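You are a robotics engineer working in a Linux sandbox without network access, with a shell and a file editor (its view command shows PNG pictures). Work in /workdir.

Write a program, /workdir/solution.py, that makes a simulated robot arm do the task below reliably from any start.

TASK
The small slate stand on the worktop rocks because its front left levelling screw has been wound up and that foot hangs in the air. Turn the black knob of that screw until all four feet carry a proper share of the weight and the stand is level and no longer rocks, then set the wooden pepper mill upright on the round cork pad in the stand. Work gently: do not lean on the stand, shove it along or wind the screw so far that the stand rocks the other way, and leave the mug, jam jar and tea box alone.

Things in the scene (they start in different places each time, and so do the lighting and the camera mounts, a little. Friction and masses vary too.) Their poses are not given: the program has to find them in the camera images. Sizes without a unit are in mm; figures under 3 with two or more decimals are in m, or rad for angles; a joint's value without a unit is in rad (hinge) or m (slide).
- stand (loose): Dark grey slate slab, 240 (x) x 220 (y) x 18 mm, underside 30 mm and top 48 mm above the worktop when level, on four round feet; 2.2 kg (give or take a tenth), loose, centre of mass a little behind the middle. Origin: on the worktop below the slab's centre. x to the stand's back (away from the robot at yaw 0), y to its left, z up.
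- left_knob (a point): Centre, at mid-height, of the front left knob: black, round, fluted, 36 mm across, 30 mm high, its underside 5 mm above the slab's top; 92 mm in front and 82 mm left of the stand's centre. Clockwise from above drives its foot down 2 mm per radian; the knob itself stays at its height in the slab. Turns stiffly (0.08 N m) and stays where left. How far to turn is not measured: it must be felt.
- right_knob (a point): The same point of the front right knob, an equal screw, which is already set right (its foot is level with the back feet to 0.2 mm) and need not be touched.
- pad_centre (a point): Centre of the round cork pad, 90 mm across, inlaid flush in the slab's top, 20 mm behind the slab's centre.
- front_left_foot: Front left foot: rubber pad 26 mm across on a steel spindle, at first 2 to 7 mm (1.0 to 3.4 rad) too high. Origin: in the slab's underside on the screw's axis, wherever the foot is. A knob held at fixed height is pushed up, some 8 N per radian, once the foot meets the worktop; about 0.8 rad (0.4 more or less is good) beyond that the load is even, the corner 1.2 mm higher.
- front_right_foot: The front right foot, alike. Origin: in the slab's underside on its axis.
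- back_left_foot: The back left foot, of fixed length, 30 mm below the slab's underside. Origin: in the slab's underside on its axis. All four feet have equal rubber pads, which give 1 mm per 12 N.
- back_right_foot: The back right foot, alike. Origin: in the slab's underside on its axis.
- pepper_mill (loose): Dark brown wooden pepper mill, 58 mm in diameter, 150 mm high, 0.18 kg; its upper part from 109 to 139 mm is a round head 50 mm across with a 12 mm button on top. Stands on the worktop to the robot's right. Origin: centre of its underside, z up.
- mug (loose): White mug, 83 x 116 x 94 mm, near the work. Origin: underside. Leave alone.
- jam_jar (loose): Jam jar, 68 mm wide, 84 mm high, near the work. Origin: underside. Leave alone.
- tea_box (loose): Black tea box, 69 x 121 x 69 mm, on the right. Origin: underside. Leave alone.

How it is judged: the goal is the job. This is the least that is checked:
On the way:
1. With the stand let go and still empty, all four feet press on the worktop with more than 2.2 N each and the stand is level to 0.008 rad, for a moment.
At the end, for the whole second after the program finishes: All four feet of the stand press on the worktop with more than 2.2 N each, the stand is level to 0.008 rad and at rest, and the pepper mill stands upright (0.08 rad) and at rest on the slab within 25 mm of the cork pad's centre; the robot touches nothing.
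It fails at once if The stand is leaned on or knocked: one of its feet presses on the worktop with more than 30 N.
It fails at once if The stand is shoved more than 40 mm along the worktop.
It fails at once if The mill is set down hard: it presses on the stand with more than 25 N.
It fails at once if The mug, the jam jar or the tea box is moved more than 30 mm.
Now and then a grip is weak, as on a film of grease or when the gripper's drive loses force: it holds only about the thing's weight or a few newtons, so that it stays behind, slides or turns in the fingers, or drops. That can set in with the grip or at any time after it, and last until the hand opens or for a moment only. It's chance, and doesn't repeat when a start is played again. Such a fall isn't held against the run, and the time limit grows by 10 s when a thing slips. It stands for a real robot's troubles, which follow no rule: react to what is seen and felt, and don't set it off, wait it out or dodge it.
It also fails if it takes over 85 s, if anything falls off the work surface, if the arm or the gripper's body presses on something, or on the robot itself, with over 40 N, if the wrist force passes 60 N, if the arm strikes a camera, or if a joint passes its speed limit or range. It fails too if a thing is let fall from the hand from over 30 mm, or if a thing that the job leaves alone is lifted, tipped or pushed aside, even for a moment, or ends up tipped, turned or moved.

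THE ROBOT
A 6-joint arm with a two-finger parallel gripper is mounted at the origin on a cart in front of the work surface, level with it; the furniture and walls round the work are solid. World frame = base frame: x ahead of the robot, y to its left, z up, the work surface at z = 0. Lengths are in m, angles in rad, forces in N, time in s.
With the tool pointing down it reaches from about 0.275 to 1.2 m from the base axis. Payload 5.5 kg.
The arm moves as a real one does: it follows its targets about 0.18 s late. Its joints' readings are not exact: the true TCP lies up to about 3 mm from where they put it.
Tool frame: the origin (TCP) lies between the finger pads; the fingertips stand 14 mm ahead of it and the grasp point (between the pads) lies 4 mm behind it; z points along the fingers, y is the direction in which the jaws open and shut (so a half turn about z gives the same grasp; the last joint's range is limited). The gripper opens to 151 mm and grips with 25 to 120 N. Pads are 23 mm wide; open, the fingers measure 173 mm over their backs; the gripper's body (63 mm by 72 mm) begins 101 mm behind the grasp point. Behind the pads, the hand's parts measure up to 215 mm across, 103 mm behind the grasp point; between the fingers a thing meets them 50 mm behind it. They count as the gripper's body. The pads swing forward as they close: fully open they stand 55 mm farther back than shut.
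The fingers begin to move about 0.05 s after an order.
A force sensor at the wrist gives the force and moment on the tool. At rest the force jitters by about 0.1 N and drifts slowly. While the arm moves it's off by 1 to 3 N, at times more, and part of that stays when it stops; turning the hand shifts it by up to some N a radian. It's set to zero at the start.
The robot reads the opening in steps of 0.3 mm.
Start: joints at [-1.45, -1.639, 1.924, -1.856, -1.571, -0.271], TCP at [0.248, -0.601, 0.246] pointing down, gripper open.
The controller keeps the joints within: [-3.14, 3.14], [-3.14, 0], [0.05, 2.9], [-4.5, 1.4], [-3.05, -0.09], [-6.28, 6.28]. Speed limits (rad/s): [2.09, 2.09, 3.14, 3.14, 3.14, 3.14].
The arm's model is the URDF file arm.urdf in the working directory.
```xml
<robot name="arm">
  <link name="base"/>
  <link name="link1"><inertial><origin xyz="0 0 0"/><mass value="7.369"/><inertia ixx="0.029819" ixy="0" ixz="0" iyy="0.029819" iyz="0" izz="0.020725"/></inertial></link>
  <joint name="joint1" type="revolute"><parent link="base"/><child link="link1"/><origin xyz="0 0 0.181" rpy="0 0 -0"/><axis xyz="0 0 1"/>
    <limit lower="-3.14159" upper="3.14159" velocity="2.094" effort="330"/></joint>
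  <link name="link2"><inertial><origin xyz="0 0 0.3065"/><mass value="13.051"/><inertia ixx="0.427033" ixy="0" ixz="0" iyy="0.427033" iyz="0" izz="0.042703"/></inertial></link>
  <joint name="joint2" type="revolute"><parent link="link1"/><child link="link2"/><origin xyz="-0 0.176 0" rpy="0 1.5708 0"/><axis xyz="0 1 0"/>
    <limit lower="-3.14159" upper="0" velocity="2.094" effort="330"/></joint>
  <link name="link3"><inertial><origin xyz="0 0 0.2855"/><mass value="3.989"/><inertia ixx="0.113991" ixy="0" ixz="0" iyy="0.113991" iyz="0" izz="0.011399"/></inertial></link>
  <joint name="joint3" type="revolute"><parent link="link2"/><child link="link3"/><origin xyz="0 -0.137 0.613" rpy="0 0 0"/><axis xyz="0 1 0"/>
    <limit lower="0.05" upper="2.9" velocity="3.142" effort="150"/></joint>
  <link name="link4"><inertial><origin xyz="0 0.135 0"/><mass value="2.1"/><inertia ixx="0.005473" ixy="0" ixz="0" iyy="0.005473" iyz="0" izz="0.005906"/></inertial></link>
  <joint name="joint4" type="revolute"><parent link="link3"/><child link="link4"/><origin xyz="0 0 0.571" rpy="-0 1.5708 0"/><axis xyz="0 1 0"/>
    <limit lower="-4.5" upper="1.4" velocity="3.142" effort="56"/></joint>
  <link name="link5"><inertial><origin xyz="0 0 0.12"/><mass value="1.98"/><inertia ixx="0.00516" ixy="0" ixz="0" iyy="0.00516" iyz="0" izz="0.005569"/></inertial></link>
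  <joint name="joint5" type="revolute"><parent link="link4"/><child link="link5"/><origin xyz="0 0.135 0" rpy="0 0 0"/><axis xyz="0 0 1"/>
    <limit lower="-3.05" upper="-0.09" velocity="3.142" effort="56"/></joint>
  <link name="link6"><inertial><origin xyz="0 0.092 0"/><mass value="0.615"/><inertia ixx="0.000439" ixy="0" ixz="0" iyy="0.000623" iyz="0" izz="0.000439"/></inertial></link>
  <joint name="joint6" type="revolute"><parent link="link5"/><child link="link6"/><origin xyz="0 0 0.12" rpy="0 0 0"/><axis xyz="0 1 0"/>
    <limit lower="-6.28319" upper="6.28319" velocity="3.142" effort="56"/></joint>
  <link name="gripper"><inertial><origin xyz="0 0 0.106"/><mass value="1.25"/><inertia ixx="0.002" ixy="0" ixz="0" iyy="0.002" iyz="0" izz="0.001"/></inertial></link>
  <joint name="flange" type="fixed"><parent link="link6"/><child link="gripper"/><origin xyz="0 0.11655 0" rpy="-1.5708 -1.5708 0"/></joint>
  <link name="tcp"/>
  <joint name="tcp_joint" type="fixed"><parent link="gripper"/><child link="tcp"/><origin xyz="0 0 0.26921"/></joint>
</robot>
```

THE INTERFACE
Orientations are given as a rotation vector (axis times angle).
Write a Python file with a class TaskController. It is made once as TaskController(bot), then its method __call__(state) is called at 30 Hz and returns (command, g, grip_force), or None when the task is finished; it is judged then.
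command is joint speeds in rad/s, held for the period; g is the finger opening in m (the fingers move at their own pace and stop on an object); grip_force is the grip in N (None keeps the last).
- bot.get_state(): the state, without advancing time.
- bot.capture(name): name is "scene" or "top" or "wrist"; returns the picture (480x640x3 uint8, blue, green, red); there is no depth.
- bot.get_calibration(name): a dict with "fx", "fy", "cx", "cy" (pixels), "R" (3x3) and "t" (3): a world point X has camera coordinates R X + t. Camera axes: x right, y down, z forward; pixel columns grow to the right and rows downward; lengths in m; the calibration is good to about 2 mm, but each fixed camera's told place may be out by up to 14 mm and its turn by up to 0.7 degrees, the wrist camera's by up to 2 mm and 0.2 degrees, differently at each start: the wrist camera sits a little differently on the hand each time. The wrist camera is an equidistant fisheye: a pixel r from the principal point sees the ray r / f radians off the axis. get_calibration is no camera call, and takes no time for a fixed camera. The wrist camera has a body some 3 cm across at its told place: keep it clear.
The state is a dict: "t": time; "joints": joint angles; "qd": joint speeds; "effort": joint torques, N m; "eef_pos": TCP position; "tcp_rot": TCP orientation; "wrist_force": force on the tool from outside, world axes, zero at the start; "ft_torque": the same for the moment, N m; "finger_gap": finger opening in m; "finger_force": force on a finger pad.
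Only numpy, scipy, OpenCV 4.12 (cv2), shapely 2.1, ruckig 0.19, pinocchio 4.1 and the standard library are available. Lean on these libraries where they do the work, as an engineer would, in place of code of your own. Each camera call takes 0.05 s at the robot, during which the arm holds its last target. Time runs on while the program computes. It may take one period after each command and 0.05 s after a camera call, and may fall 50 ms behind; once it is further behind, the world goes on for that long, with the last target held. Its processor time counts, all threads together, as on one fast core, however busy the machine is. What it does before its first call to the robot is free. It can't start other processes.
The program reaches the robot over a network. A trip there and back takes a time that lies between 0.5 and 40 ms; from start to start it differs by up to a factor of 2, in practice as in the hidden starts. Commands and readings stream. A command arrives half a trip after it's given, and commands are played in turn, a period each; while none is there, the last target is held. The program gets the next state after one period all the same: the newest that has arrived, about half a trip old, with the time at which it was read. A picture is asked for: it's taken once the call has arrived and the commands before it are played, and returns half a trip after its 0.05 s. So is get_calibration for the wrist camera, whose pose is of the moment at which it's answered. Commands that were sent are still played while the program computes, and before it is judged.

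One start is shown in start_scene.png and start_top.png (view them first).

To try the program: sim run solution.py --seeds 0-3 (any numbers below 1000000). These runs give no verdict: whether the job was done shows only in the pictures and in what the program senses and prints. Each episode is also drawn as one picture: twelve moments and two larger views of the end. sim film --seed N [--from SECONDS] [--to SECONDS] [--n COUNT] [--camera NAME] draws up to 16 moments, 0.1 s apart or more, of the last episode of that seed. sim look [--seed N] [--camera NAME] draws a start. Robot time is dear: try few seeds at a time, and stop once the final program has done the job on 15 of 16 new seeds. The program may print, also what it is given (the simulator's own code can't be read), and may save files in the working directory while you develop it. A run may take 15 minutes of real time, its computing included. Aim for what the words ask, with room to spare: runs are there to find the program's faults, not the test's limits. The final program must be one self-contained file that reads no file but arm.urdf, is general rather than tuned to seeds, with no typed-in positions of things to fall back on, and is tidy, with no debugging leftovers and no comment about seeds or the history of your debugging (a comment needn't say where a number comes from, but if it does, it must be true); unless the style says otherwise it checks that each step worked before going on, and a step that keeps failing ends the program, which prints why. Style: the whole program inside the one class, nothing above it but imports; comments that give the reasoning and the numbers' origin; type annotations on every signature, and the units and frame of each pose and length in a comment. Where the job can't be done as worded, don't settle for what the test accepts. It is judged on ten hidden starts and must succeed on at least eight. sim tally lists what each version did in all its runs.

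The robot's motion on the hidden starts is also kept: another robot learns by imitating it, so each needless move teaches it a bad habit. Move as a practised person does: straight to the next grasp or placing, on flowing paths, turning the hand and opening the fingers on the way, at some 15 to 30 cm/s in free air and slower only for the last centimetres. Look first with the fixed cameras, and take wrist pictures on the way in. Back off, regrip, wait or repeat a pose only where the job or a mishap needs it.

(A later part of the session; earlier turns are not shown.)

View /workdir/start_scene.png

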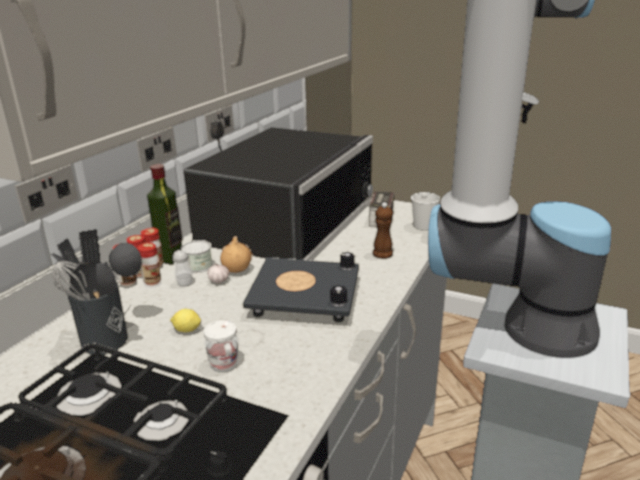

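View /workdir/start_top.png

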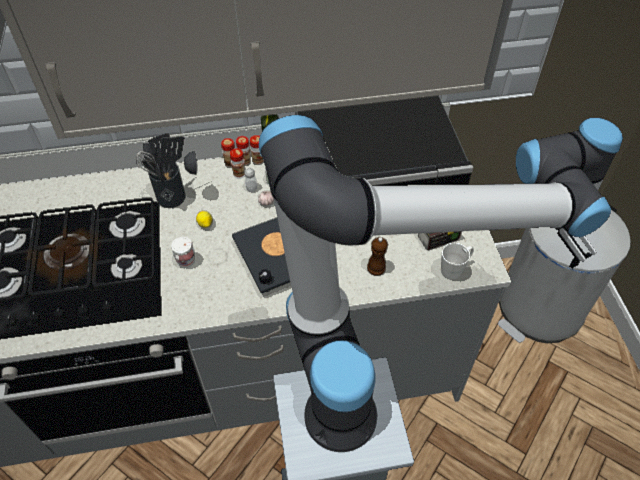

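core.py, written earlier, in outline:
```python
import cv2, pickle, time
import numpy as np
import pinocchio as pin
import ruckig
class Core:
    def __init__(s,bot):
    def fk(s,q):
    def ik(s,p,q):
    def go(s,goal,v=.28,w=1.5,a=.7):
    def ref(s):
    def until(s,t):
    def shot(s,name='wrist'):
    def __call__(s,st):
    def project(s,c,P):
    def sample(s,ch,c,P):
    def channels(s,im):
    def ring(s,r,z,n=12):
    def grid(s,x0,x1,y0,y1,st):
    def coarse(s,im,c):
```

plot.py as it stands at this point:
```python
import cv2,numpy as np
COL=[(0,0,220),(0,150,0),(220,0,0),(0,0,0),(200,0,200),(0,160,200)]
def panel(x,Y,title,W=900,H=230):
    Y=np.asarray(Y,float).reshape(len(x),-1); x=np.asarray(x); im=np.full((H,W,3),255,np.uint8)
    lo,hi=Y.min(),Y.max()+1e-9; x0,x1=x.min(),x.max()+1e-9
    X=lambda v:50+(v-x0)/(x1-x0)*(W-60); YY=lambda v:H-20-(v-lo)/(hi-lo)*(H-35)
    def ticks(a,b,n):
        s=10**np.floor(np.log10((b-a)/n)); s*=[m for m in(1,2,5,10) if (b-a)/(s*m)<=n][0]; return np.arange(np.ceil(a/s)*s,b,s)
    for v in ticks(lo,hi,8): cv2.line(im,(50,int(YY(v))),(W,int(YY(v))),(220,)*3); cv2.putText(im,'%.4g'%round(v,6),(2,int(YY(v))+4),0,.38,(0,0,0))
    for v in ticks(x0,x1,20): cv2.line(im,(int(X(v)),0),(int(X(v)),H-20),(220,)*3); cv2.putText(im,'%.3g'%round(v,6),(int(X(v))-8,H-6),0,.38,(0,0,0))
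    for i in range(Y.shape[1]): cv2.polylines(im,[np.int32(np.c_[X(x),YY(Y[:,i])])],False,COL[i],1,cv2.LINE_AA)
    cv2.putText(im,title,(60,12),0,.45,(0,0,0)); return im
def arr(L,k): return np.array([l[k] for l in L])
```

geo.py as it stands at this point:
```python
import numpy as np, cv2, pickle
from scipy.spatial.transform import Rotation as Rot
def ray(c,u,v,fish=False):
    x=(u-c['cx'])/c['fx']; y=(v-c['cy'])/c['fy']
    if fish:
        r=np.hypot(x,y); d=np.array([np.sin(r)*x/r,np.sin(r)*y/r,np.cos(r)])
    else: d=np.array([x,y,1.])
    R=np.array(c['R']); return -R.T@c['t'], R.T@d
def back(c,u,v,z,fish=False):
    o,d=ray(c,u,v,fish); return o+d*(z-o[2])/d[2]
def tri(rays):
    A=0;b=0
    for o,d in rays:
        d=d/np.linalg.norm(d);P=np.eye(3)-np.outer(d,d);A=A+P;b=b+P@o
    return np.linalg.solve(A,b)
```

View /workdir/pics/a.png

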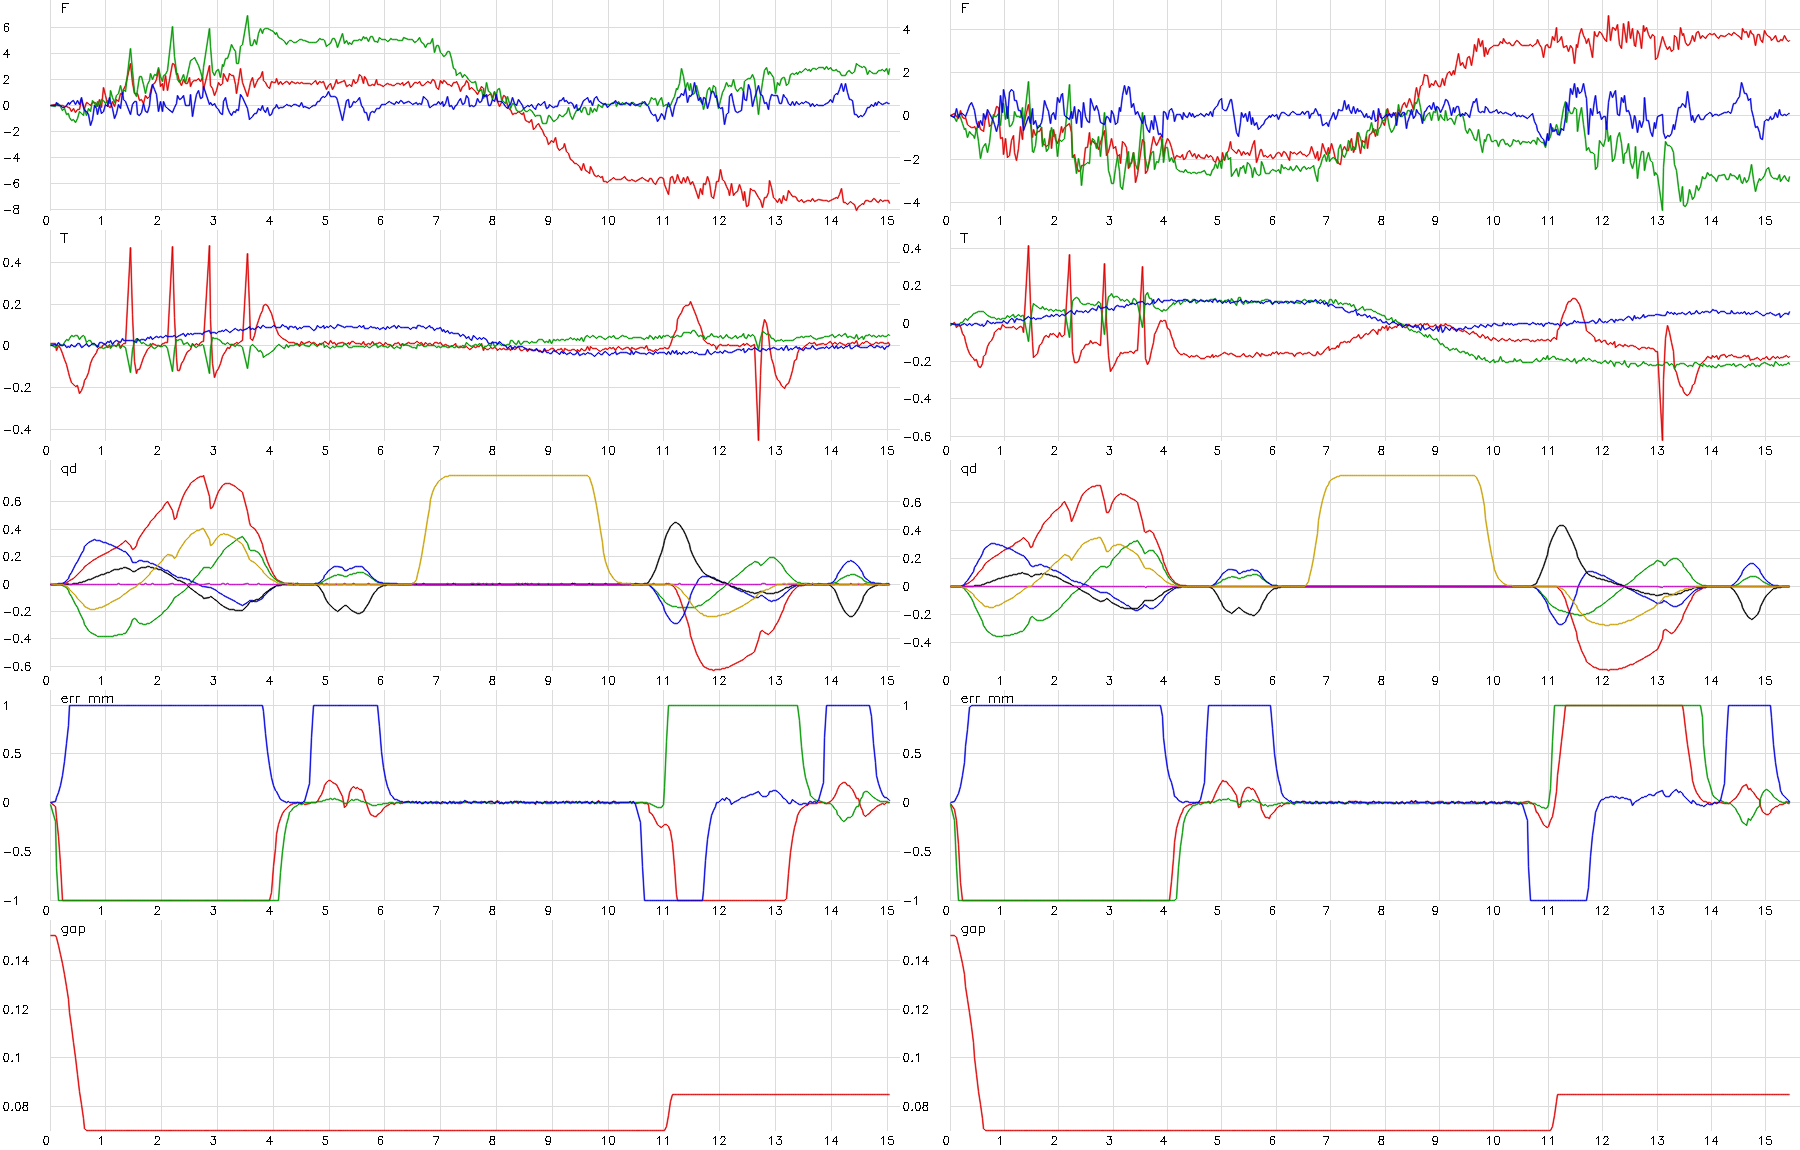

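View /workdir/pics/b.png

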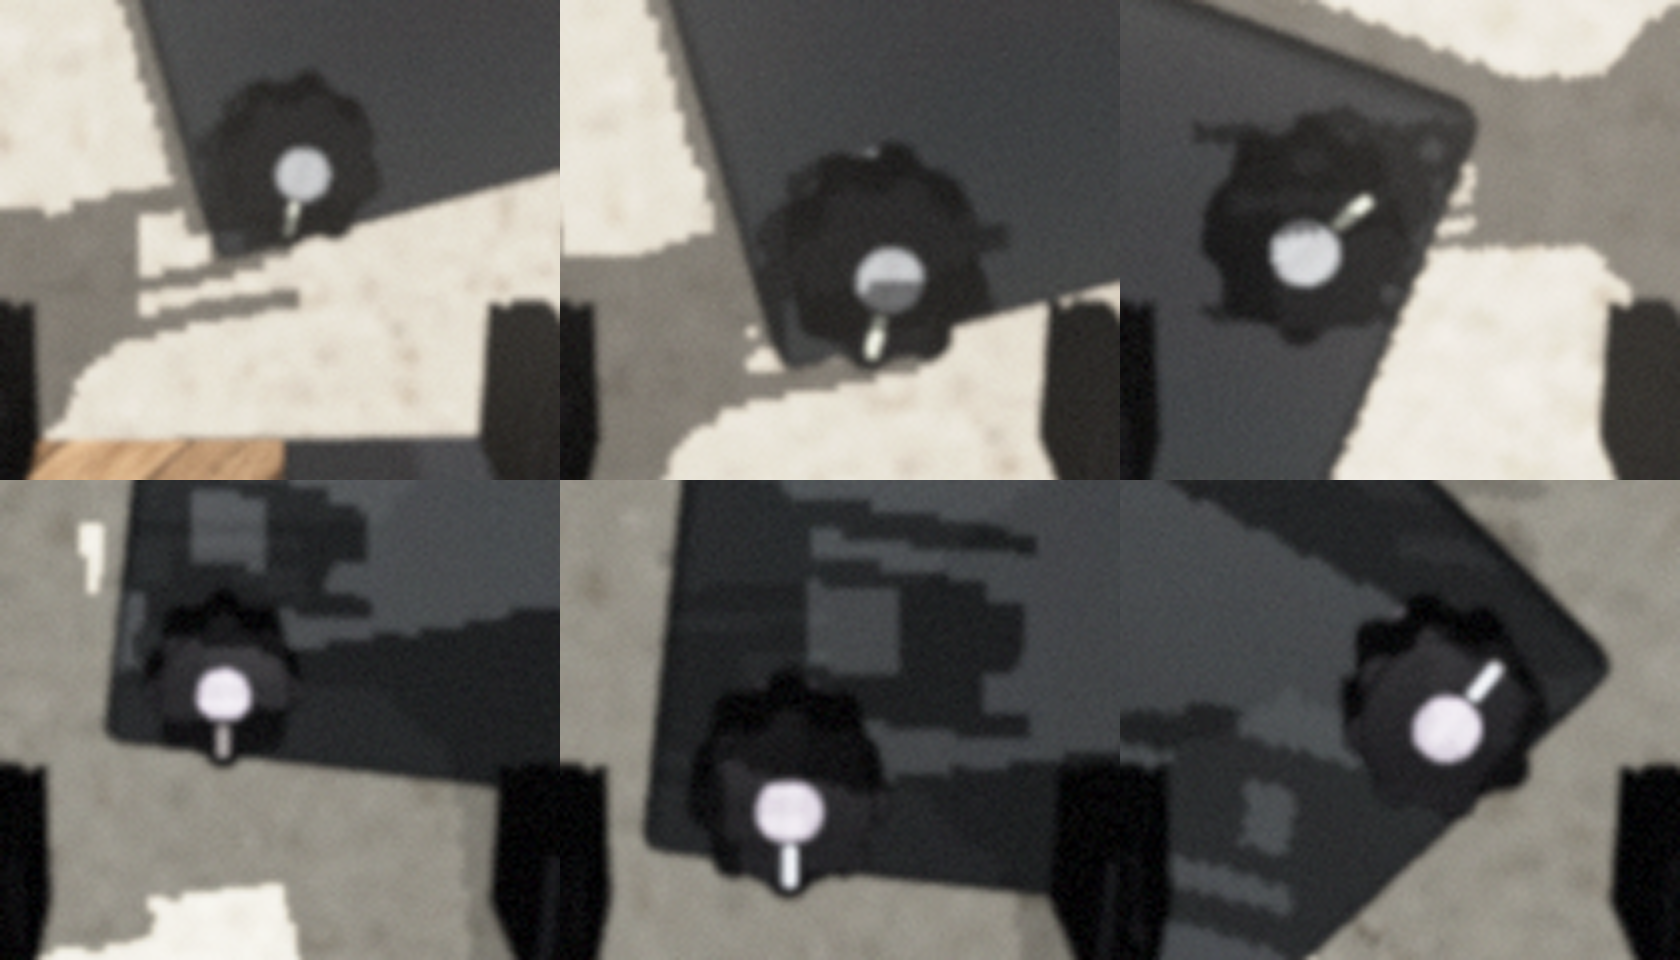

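```bash
cd /workdir; cat >> core.py <<'E'
    def wrist_cal(s,q,cal):
        M=(s.fk(q)*s.eye).inverse(); return dict(cal,R=M.rotation,t=M.translation,fish=True)
    def find_disc(s,ch,c,guess,z,r,reach,clip):
        G=s.grid(-reach,reach,-reach,reach,r/3)+[*guess,0]
        i=s.sample(ch,c,G[:,None]+s.ring(.55*r,z,6)); o=s.sample(ch,c,G[:,None]+s.ring(1.6*r,z,8))
        sc=i.min(1)-np.sort(o,1)[:,-2]
        p=G[sc.argmax(),:2]; n=32; u=s.ring(1,0,n); rr=np.linspace(.5*r,1.5*r,31)
        for _ in range(2):
            pr=s.sample(ch,c,np.r_[p,z]+u[:,None]*rr[:,None])
            d=np.maximum(pr[:,:-2]-pr[:,2:],0)**3+1e-12; e=(d*rr[1:-1]).sum(1)/d.sum(1)
            A=np.c_[u[:,:2],np.ones(n)]; w=np.ones(n)
            for _ in range(4):
                x=np.linalg.lstsq(A*w[:,None],e*w,rcond=None)[0]; res=e-A@x; w=1/(1+(res/(.04*r))**2)
            p=p+x[:2]
        return p,x[2],np.median(abs(res)),sc.max()
E
cat > v3.py <<'E'
from core import *
from plot import arr
from geo import tri
np.set_printoptions(precision=2,suppress=True,linewidth=200)
s=Core(None); cal=pickle.load(open('data/s1.pkl','rb'))['wrist'][1]
for k in (506276,507413):
    d=pickle.load(open(f'data/f{k}.pkl','rb')); s.eye=pin.SE3(d['eye']); L=d['log']
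    pad,yaw,knob,mill,_=s.coarse(d['shots'][0]['img'],d['shots'][0]['cal'])
    for lag in (0,.025,.05):
      print('lag',lag)
      for sh in d['shots'][1:]:
        LL=[l for l in L if l['t']<=sh['t0']]+[sh['st']]; T=arr(LL,'t'); Q=arr(LL,'joints')
        q=np.array([np.interp(sh['st']['t']-lag,T,Q[:,j]) for j in range(6)]); c=s.wrist_cal(q,cal)
        t=time.time();red,g=s.channels(sh['img']); lg=np.log(g+10); o=[]
        for ch,gs,z,r,re in ((red,pad,.048,.045,.06),(lg,knob,.083,.006,.04),(-red,mill,.145,.006,.06)):
            p,rad,res,sc=s.find_disc(ch,c,gs,z,r,re,0); o.append(np.r_[p*1e3,rad*1e3,res*1e3,sc])
        print(sh['tag'][:4].ljust(4),*o,round(time.time()-t,3))
E
python v3.py
```

```text
lag 0
fly  [556.81 202.8   49.65   1.15   0.17] [425.   246.89   6.23   0.31   0.07] [ 484.75 -222.71    7.28    0.26    0.08] 0.018
fly  [559.94 201.09  47.6    0.46   0.17] [428.98 246.8    6.85   0.11   0.67] [ 489.54 -222.05    6.72    0.2     0.12] 0.008
fly  [563.3  199.56  46.59   0.14   0.15] [432.52 245.37   7.17   0.11   1.32] [ 493.14 -221.6     7.32    0.55    0.1 ] 0.007
fly  [567.02 198.87  45.85   0.1    0.13] [436.67 244.85   6.72   0.07   1.21] [ 513.62 -250.29    6.33    0.59    0.  ] 0.007
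hi   [564.96 182.88  45.79   0.32   0.11] [435.37 231.56   6.66   0.05   1.19] [ 469.97 -259.99    6.02    0.42    0.  ] 0.007
desc [564.39 183.97  45.06   0.24   0.1 ] [436.95 231.94   6.41   0.06   1.18] [ 478.7  -177.69    6.12    0.53    0.  ] 0.007
lo   [565.13 182.95  45.37   0.32   0.1 ] [435.86 231.65   6.45   0.05   0.81] [ 506.76 -153.94    5.27    0.69    0.  ] 0.01
lo2  [566.1  180.1   46.31   0.3    0.09] [436.42 228.68   6.4    0.13   1.28] [ 522.36 -162.35    6.6     0.69    0.  ] 0.007
tomi [569.03 175.23  38.54   4.16   0.12] [441.56 213.89   6.7    0.13   0.78] [ 484.46 -256.26    7.35    0.41    0.19] 0.007
mill [563.19 178.62  47.46   0.31   0.12] [455.28 227.79   7.44   0.7    0.  ] [ 485.02 -242.44    6.72    0.21    0.09] 0.007
mill [563.16 178.32  47.32   0.47   0.11] [410.87 269.27   7.47   0.66  -0.  ] [ 484.88 -242.37    6.6     0.09    0.1 ] 0.007
lag 0.025
fly  [562.88 194.25  50.82   1.04   0.17] [429.42 240.19   6.2    0.2    0.09] [ 484.78 -230.97    7.31    0.29    0.08] 0.007
fly  [562.11 192.65  47.65   0.44   0.17] [431.42 239.5    6.93   0.14   0.67] [ 487.65 -230.27    6.72    0.21    0.12] 0.007
fly  [563.89 191.23  46.63   0.14   0.14] [433.43 238.27   7.17   0.12   1.32] [ 489.67 -229.79    7.31    0.55    0.12] 0.007
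fly  [565.93 190.77  45.89   0.12   0.12] [435.88 238.03   6.72   0.07   1.37] [ 507.67 -250.12    6.29    0.57    0.  ] 0.007
hi   [564.95 182.87  45.78   0.31   0.11] [435.37 231.55   6.67   0.05   1.19] [ 469.98 -259.99    6.02    0.42    0.  ] 0.007
desc [564.66 183.4   45.39   0.22   0.1 ] [436.29 231.76   6.46   0.06   1.21] [ 456.52 -156.43    6.23    0.44    0.  ] 0.007
lo   [565.12 182.94  45.37   0.31   0.1 ] [435.86 231.65   6.45   0.05   0.82] [ 506.76 -153.92    5.27    0.71    0.  ] 0.007
lo2  [566.11 180.11  46.31   0.3    0.09] [436.42 228.69   6.4    0.13   1.28] [ 522.32 -162.46    6.51    0.59    0.  ] 0.008
tomi [566.61 179.11  40.83   4.05   0.12] [437.8  220.48   6.7    0.14   0.69] [ 485.2  -249.13    7.33    0.42    0.18] 0.007
mill [563.18 178.62  47.45   0.31   0.12] [455.29 227.67   7.4    0.7    0.  ] [ 485.02 -242.42    6.71    0.2     0.09] 0.007
mill [563.17 178.32  47.32   0.48   0.11] [410.83 269.27   7.44   0.7   -0.  ] [ 484.88 -242.37    6.59    0.09    0.1 ] 0.007
lag 0.05
fly  [565.67 185.56  50.42   0.99   0.17] [433.63 232.5    6.19   0.24   0.12] [ 484.68 -239.34    7.36    0.3     0.09] 0.007
fly  [564.15 184.17  47.7    0.49   0.17] [433.87 232.55   6.82   0.17   0.62] [ 485.63 -238.47    6.71    0.18    0.12] 0.007
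fly  [564.36 182.94  46.68   0.11   0.15] [434.18 231.4    7.19   0.11   1.35] [ 486.05 -237.77    7.32    0.55    0.12] 0.007
fly  [564.72 182.77  45.93   0.13   0.12] [435.   231.29   6.73   0.07   1.32] [ 502.11 -249.68    6.55    0.88    0.  ] 0.007
hi   [564.94 182.87  45.78   0.31   0.11] [435.36 231.55   6.67   0.05   1.19] [ 469.99 -259.98    6.02    0.42    0.  ] 0.007
desc [564.95 182.88  45.67   0.27   0.1 ] [435.61 231.59   6.52   0.07   1.22] [ 476.7  -163.76    6.09    0.56    0.  ] 0.007
lo   [565.11 182.94  45.37   0.3    0.1 ] [435.86 231.64   6.45   0.05   0.82] [ 506.75 -153.91    5.27    0.71    0.  ] 0.007
lo2  [566.12 180.1   46.31   0.29   0.09] [436.42 228.68   6.4    0.14   1.28] [ 522.24 -162.39    6.46    0.51    0.  ] 0.007
tomi [562.86 187.8   40.3    4.67   0.12] [433.89 227.12   6.7    0.11   0.77] [ 485.96 -242.17    7.34    0.42    0.2 ] 0.007
mill [563.18 178.64  47.46   0.3    0.12] [455.3  228.14   7.41   0.66   0.  ] [ 485.02 -242.42    6.71    0.21    0.09] 0.007
mill [563.17 178.33  47.32   0.47   0.11] [410.46 269.6    7.19   0.89  -0.  ] [ 484.89 -242.37    6.59    0.09    0.1 ] 0.007
lag 0
fly  [572.61 170.94  48.18   0.85   0.09] [470.46 262.03   6.4    0.21   0.1 ] [ 454.4  -277.57    7.01    0.35    0.22] 0.007
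fly  [577.83 171.56  46.95   0.68   0.1 ] [475.58 263.65   6.73   0.13   0.58] [ 459.33 -277.19    6.62    0.13    0.24] 0.007
fly  [581.49 171.58  45.77   0.53   0.08] [479.48 263.94   7.11   0.1    1.12] [ 463.72 -275.57    7.3     0.63    0.11] 0.007
fly  [585.78 172.23  45.27   0.46   0.07] [483.9  264.74   6.71   0.03   1.28] [ 429.39 -361.61    5.98    0.11    0.  ] 0.007
hi   [582.56 157.69  45.42   0.57   0.06] [482.56 252.6    6.8    0.14   1.2 ] [ 461.27 -305.61    6.04    0.14   -0.  ] 0.007
desc [582.5  159.23  44.65   0.59   0.06] [484.05 252.64   6.66   0.09   1.25] [ 417.29 -375.59    5.98    0.08    0.  ] 0.007
lo   [582.45 158.08  44.98   0.62   0.06] [482.91 252.57   6.66   0.1    1.46] [ 531.   -277.65    6.16    0.21    0.  ] 0.007
lo2  [577.16 156.53  45.19   0.78   0.06] [477.37 251.35   6.59   0.03   1.33] [ 419.33 -375.6     6.      0.      0.  ] 0.007
tomi [581.67 140.31  47.29   0.54   0.08] [482.73 236.21   6.89   0.16   0.71] [ 447.8  -304.47    6.85    0.13    0.23] 0.007
mill [575.92 156.41  48.31   1.06   0.09] [486.86 234.79   6.01   1.09   0.  ] [ 449.52 -291.19    6.71    0.09    0.24] 0.007
mill [585.3  160.34  45.75   6.45   0.09] [521.42 252.84   5.91   0.85   0.  ] [ 449.5  -291.29    6.59    0.1     0.24] 0.007
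lag 0.025
fly  [576.72 162.85  48.71   1.2    0.1 ] [474.67 255.05   6.17   0.17   0.09] [ 453.4  -285.37    7.02    0.36    0.21] 0.007
fly  [579.31 163.33  47.     0.64   0.1 ] [477.68 256.15   6.8    0.13   0.63] [ 456.5  -284.79    6.63    0.12    0.24] 0.007
fly  [581.34 163.33  45.89   0.56   0.08] [480.25 256.86   7.13   0.11   1.37] [ 459.23 -283.23    7.29    0.55    0.09] 0.007
fly  [584.36 164.6   44.97   0.56   0.11] [482.94 257.98   6.72   0.03   1.25] [ 476.06 -375.63    6.03    0.49    0.  ] 0.007
hi   [582.56 157.69  45.42   0.57   0.06] [482.56 252.59   6.8    0.14   1.2 ] [ 461.27 -305.61    6.05    0.14   -0.  ] 0.007
desc [582.53 158.5   44.97   0.6    0.06] [483.32 252.59   6.71   0.1    1.28] [ 417.29 -363.6     5.97    0.09   -0.  ] 0.007
lo   [582.46 158.08  44.98   0.62   0.06] [482.92 252.58   6.67   0.1    1.46] [ 531.   -277.59    6.15    0.16    0.  ] 0.007
lo2  [577.16 156.53  45.18   0.78   0.06] [477.37 251.35   6.59   0.03   1.33] [ 415.33 -375.6     6.      0.      0.  ] 0.007
tomi [579.21 148.07  47.25   0.63   0.08] [479.58 243.46   6.82   0.21   0.64] [ 448.89 -297.74    6.84    0.13    0.23] 0.007
mill [575.89 156.44  48.32   1.05   0.09] [486.86 234.79   6.01   1.11   0.  ] [ 449.52 -291.18    6.71    0.09    0.24] 0.007
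mill [585.29 160.29  45.74   6.39   0.09] [521.42 252.84   5.91   0.85   0.  ] [ 449.5  -291.29    6.59    0.1     0.24] 0.007
lag 0.05
fly  [579.34 154.21  48.42   0.9    0.1 ] [478.67 247.35   6.2    0.19   0.09] [ 452.27 -293.21    7.03    0.37    0.22] 0.007
fly  [580.63 155.03  47.07   0.62   0.09] [479.74 248.76   6.82   0.15   0.52] [ 453.55 -292.36    6.63    0.13    0.24] 0.007
fly  [581.17 155.44  45.89   0.52   0.08] [480.8  249.98   7.13   0.08   1.13] [ 454.64 -290.88    7.19    0.56    0.08] 0.007
fly  [582.18 156.77  45.2    0.56   0.07] [481.9  251.28   6.72   0.03   1.28] [ 419.16 -339.58    6.      0.06    0.  ] 0.007
hi   [582.57 157.68  45.42   0.56   0.06] [482.56 252.59   6.8    0.14   1.2 ] [ 461.27 -305.61    6.05    0.15   -0.  ] 0.007
desc [582.58 157.78  45.27   0.59   0.06] [482.57 252.55   6.76   0.1    1.24] [ 415.3  -373.59    5.98    0.09    0.  ] 0.007
lo   [582.47 158.09  44.98   0.62   0.06] [482.92 252.59   6.67   0.1    1.46] [ 531.   -277.6     6.15    0.16    0.  ] 0.007
lo2  [577.16 156.54  45.18   0.78   0.06] [477.38 251.35   6.59   0.03   1.33] [ 415.33 -375.6     6.      0.      0.  ] 0.007
tomi [576.6  155.89  47.23   0.49   0.08] [476.2  250.18   6.91   0.18   0.62] [ 449.89 -291.02    6.83    0.14    0.23] 0.007
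mill [575.89 156.43  48.32   1.04   0.09] [486.85 234.79   6.01   1.09   0.  ] [ 449.53 -291.17    6.71    0.09    0.24] 0.008
mill [585.29 160.3   45.73   6.39   0.09] [521.42 252.84   5.91   0.85   0.  ] [ 449.49 -291.29    6.59    0.1     0.24] 0.008
```

```bash
cd /workdir; cat >> core.py <<'E'
    def look(s):
        im=s.shot(); st=s.shots[-1]['st']; LL=s.log[-6:]+[st]; T=[l['t'] for l in LL]
        q=np.array([np.interp(st['t']-.05,T,[l['joints'][j] for l in LL]) for j in range(6)])
        c=s.wrist_cal(q,s.cals['wrist']); s.shots[-1]['cal']=c; s.shots[-1]['q']=q
        red,g=s.channels(im); return red,np.log(g+10),c
    def wait(s,t): yield from s.until(s.clock+t)
E
(cat core.py; cat <<'E'
class TaskController(Core):
    PREFIX='k'
    def run(s):
        pad,yaw,knob,mill,sc=s.coarse(s.shot('scene'),s.cals['scene'])
        s.gap=.06; s.force=25
        t=s.go([*knob,.2,0]); yield from s.until(t-.7)
        red,lg,c=s.look(); knob=s.find_disc(lg,c,knob,.083,.0065,.045,0)[0]
        t=s.go([*knob,.11,0]); yield from s.until(t+.3)
        red,lg,c=s.look(); knob=s.find_disc(lg,c,knob,.083,.0065,.01,0)[0]; print(knob)
        t=s.go([*knob,.071,0],v=.06); yield from s.until(t+.7); s.look()
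        s.tag='close'
        for g in np.linspace(.06,.03,25): s.gap=g; yield
        s.gap=0; yield from s.wait(1.); s.look()
        f0=np.mean([l['wrist_force'][2] for l in s.log[-8:]]); s.tag='turn'
        for i in range(230):
            s.goal[3]-=min(i/8,1)*.6*s.DT; yield
            if np.mean([l['wrist_force'][2] for l in s.log[-3:]])-f0>6: break
        s.tag='hold'; yield from s.wait(1.5); s.look()
        s.tag='open'; s.gap=.055; yield from s.wait(1.); s.look()
E
) > probe2.py; sim run probe2.py --seeds 1,5
cat > pk.py <<'E'
import pickle,sys;from plot import *
C=[];Z=[]
for f in sys.argv[1:]:
    d=pickle.load(open(f,'rb')); L=d['log']; i=[l['tag'] for l in L].index('close')-10; L=L[i:]; t=arr(L,'t')
    q=arr(L,'joints'); psi=q[:,0]-q[:,5]; F=arr(L,'wrist_force'); Fc=F[:,0]+1j*F[:,1]
    e=np.exp(1j*psi)-np.exp(-1.179j); b=Fc[:10].mean()/e[0]; Fc=(Fc-b*e)*np.exp(-1j*psi); T=arr(L,'ft_torque')
    C.append(np.vstack([panel(t,np.c_[Fc.real,Fc.imag,F[:,2]],'F hand'),panel(t,T-T[:10].mean(0),'T'),panel(t,-psi,'turn',H=120),panel(t,(arr(L,'eef_pos')-arr(L,'ref')[:,:3])*1e3,'err mm'),panel(t,arr(L,'finger_gap')*1e3,'gap',H=150),panel(t,arr(L,'finger_force'),'ff',H=150)]))
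    Z.append(np.hstack([cv2.resize(s['img'][190:320,260:420],None,fx=3,fy=3,interpolation=cv2.INTER_CUBIC) for s in d['shots'][-4:]]))
cv2.imwrite('pics/a.png',np.hstack(C));cv2.imwrite('pics/b.png',np.vstack(Z))
E
python pk.py data/k*.pkl
```

View /workdir/pics/a.png

View /workdir/pics/b.png

```text
seed 1: ran (14.97 s)
  peaks (forces smoothed over 0.04 s; joint_speed as a share of its limit): {'wrist_N': 17.34, 'joint_speed': 0.38}
  printed:
    [0.43588068 0.23157312]
    saved 506276
seed 5: ran (15.67 s)
  peaks (forces smoothed over 0.04 s; joint_speed as a share of its limit): {'wrist_N': 18.27, 'joint_speed': 0.35}
  printed:
    [0.4829128  0.25271449]
    saved 507413
seed 1 drawn, picture: /workdir/pics/film_14_1.png
seed 5 drawn, picture: /workdir/pics/film_14_5.png
2 run
```

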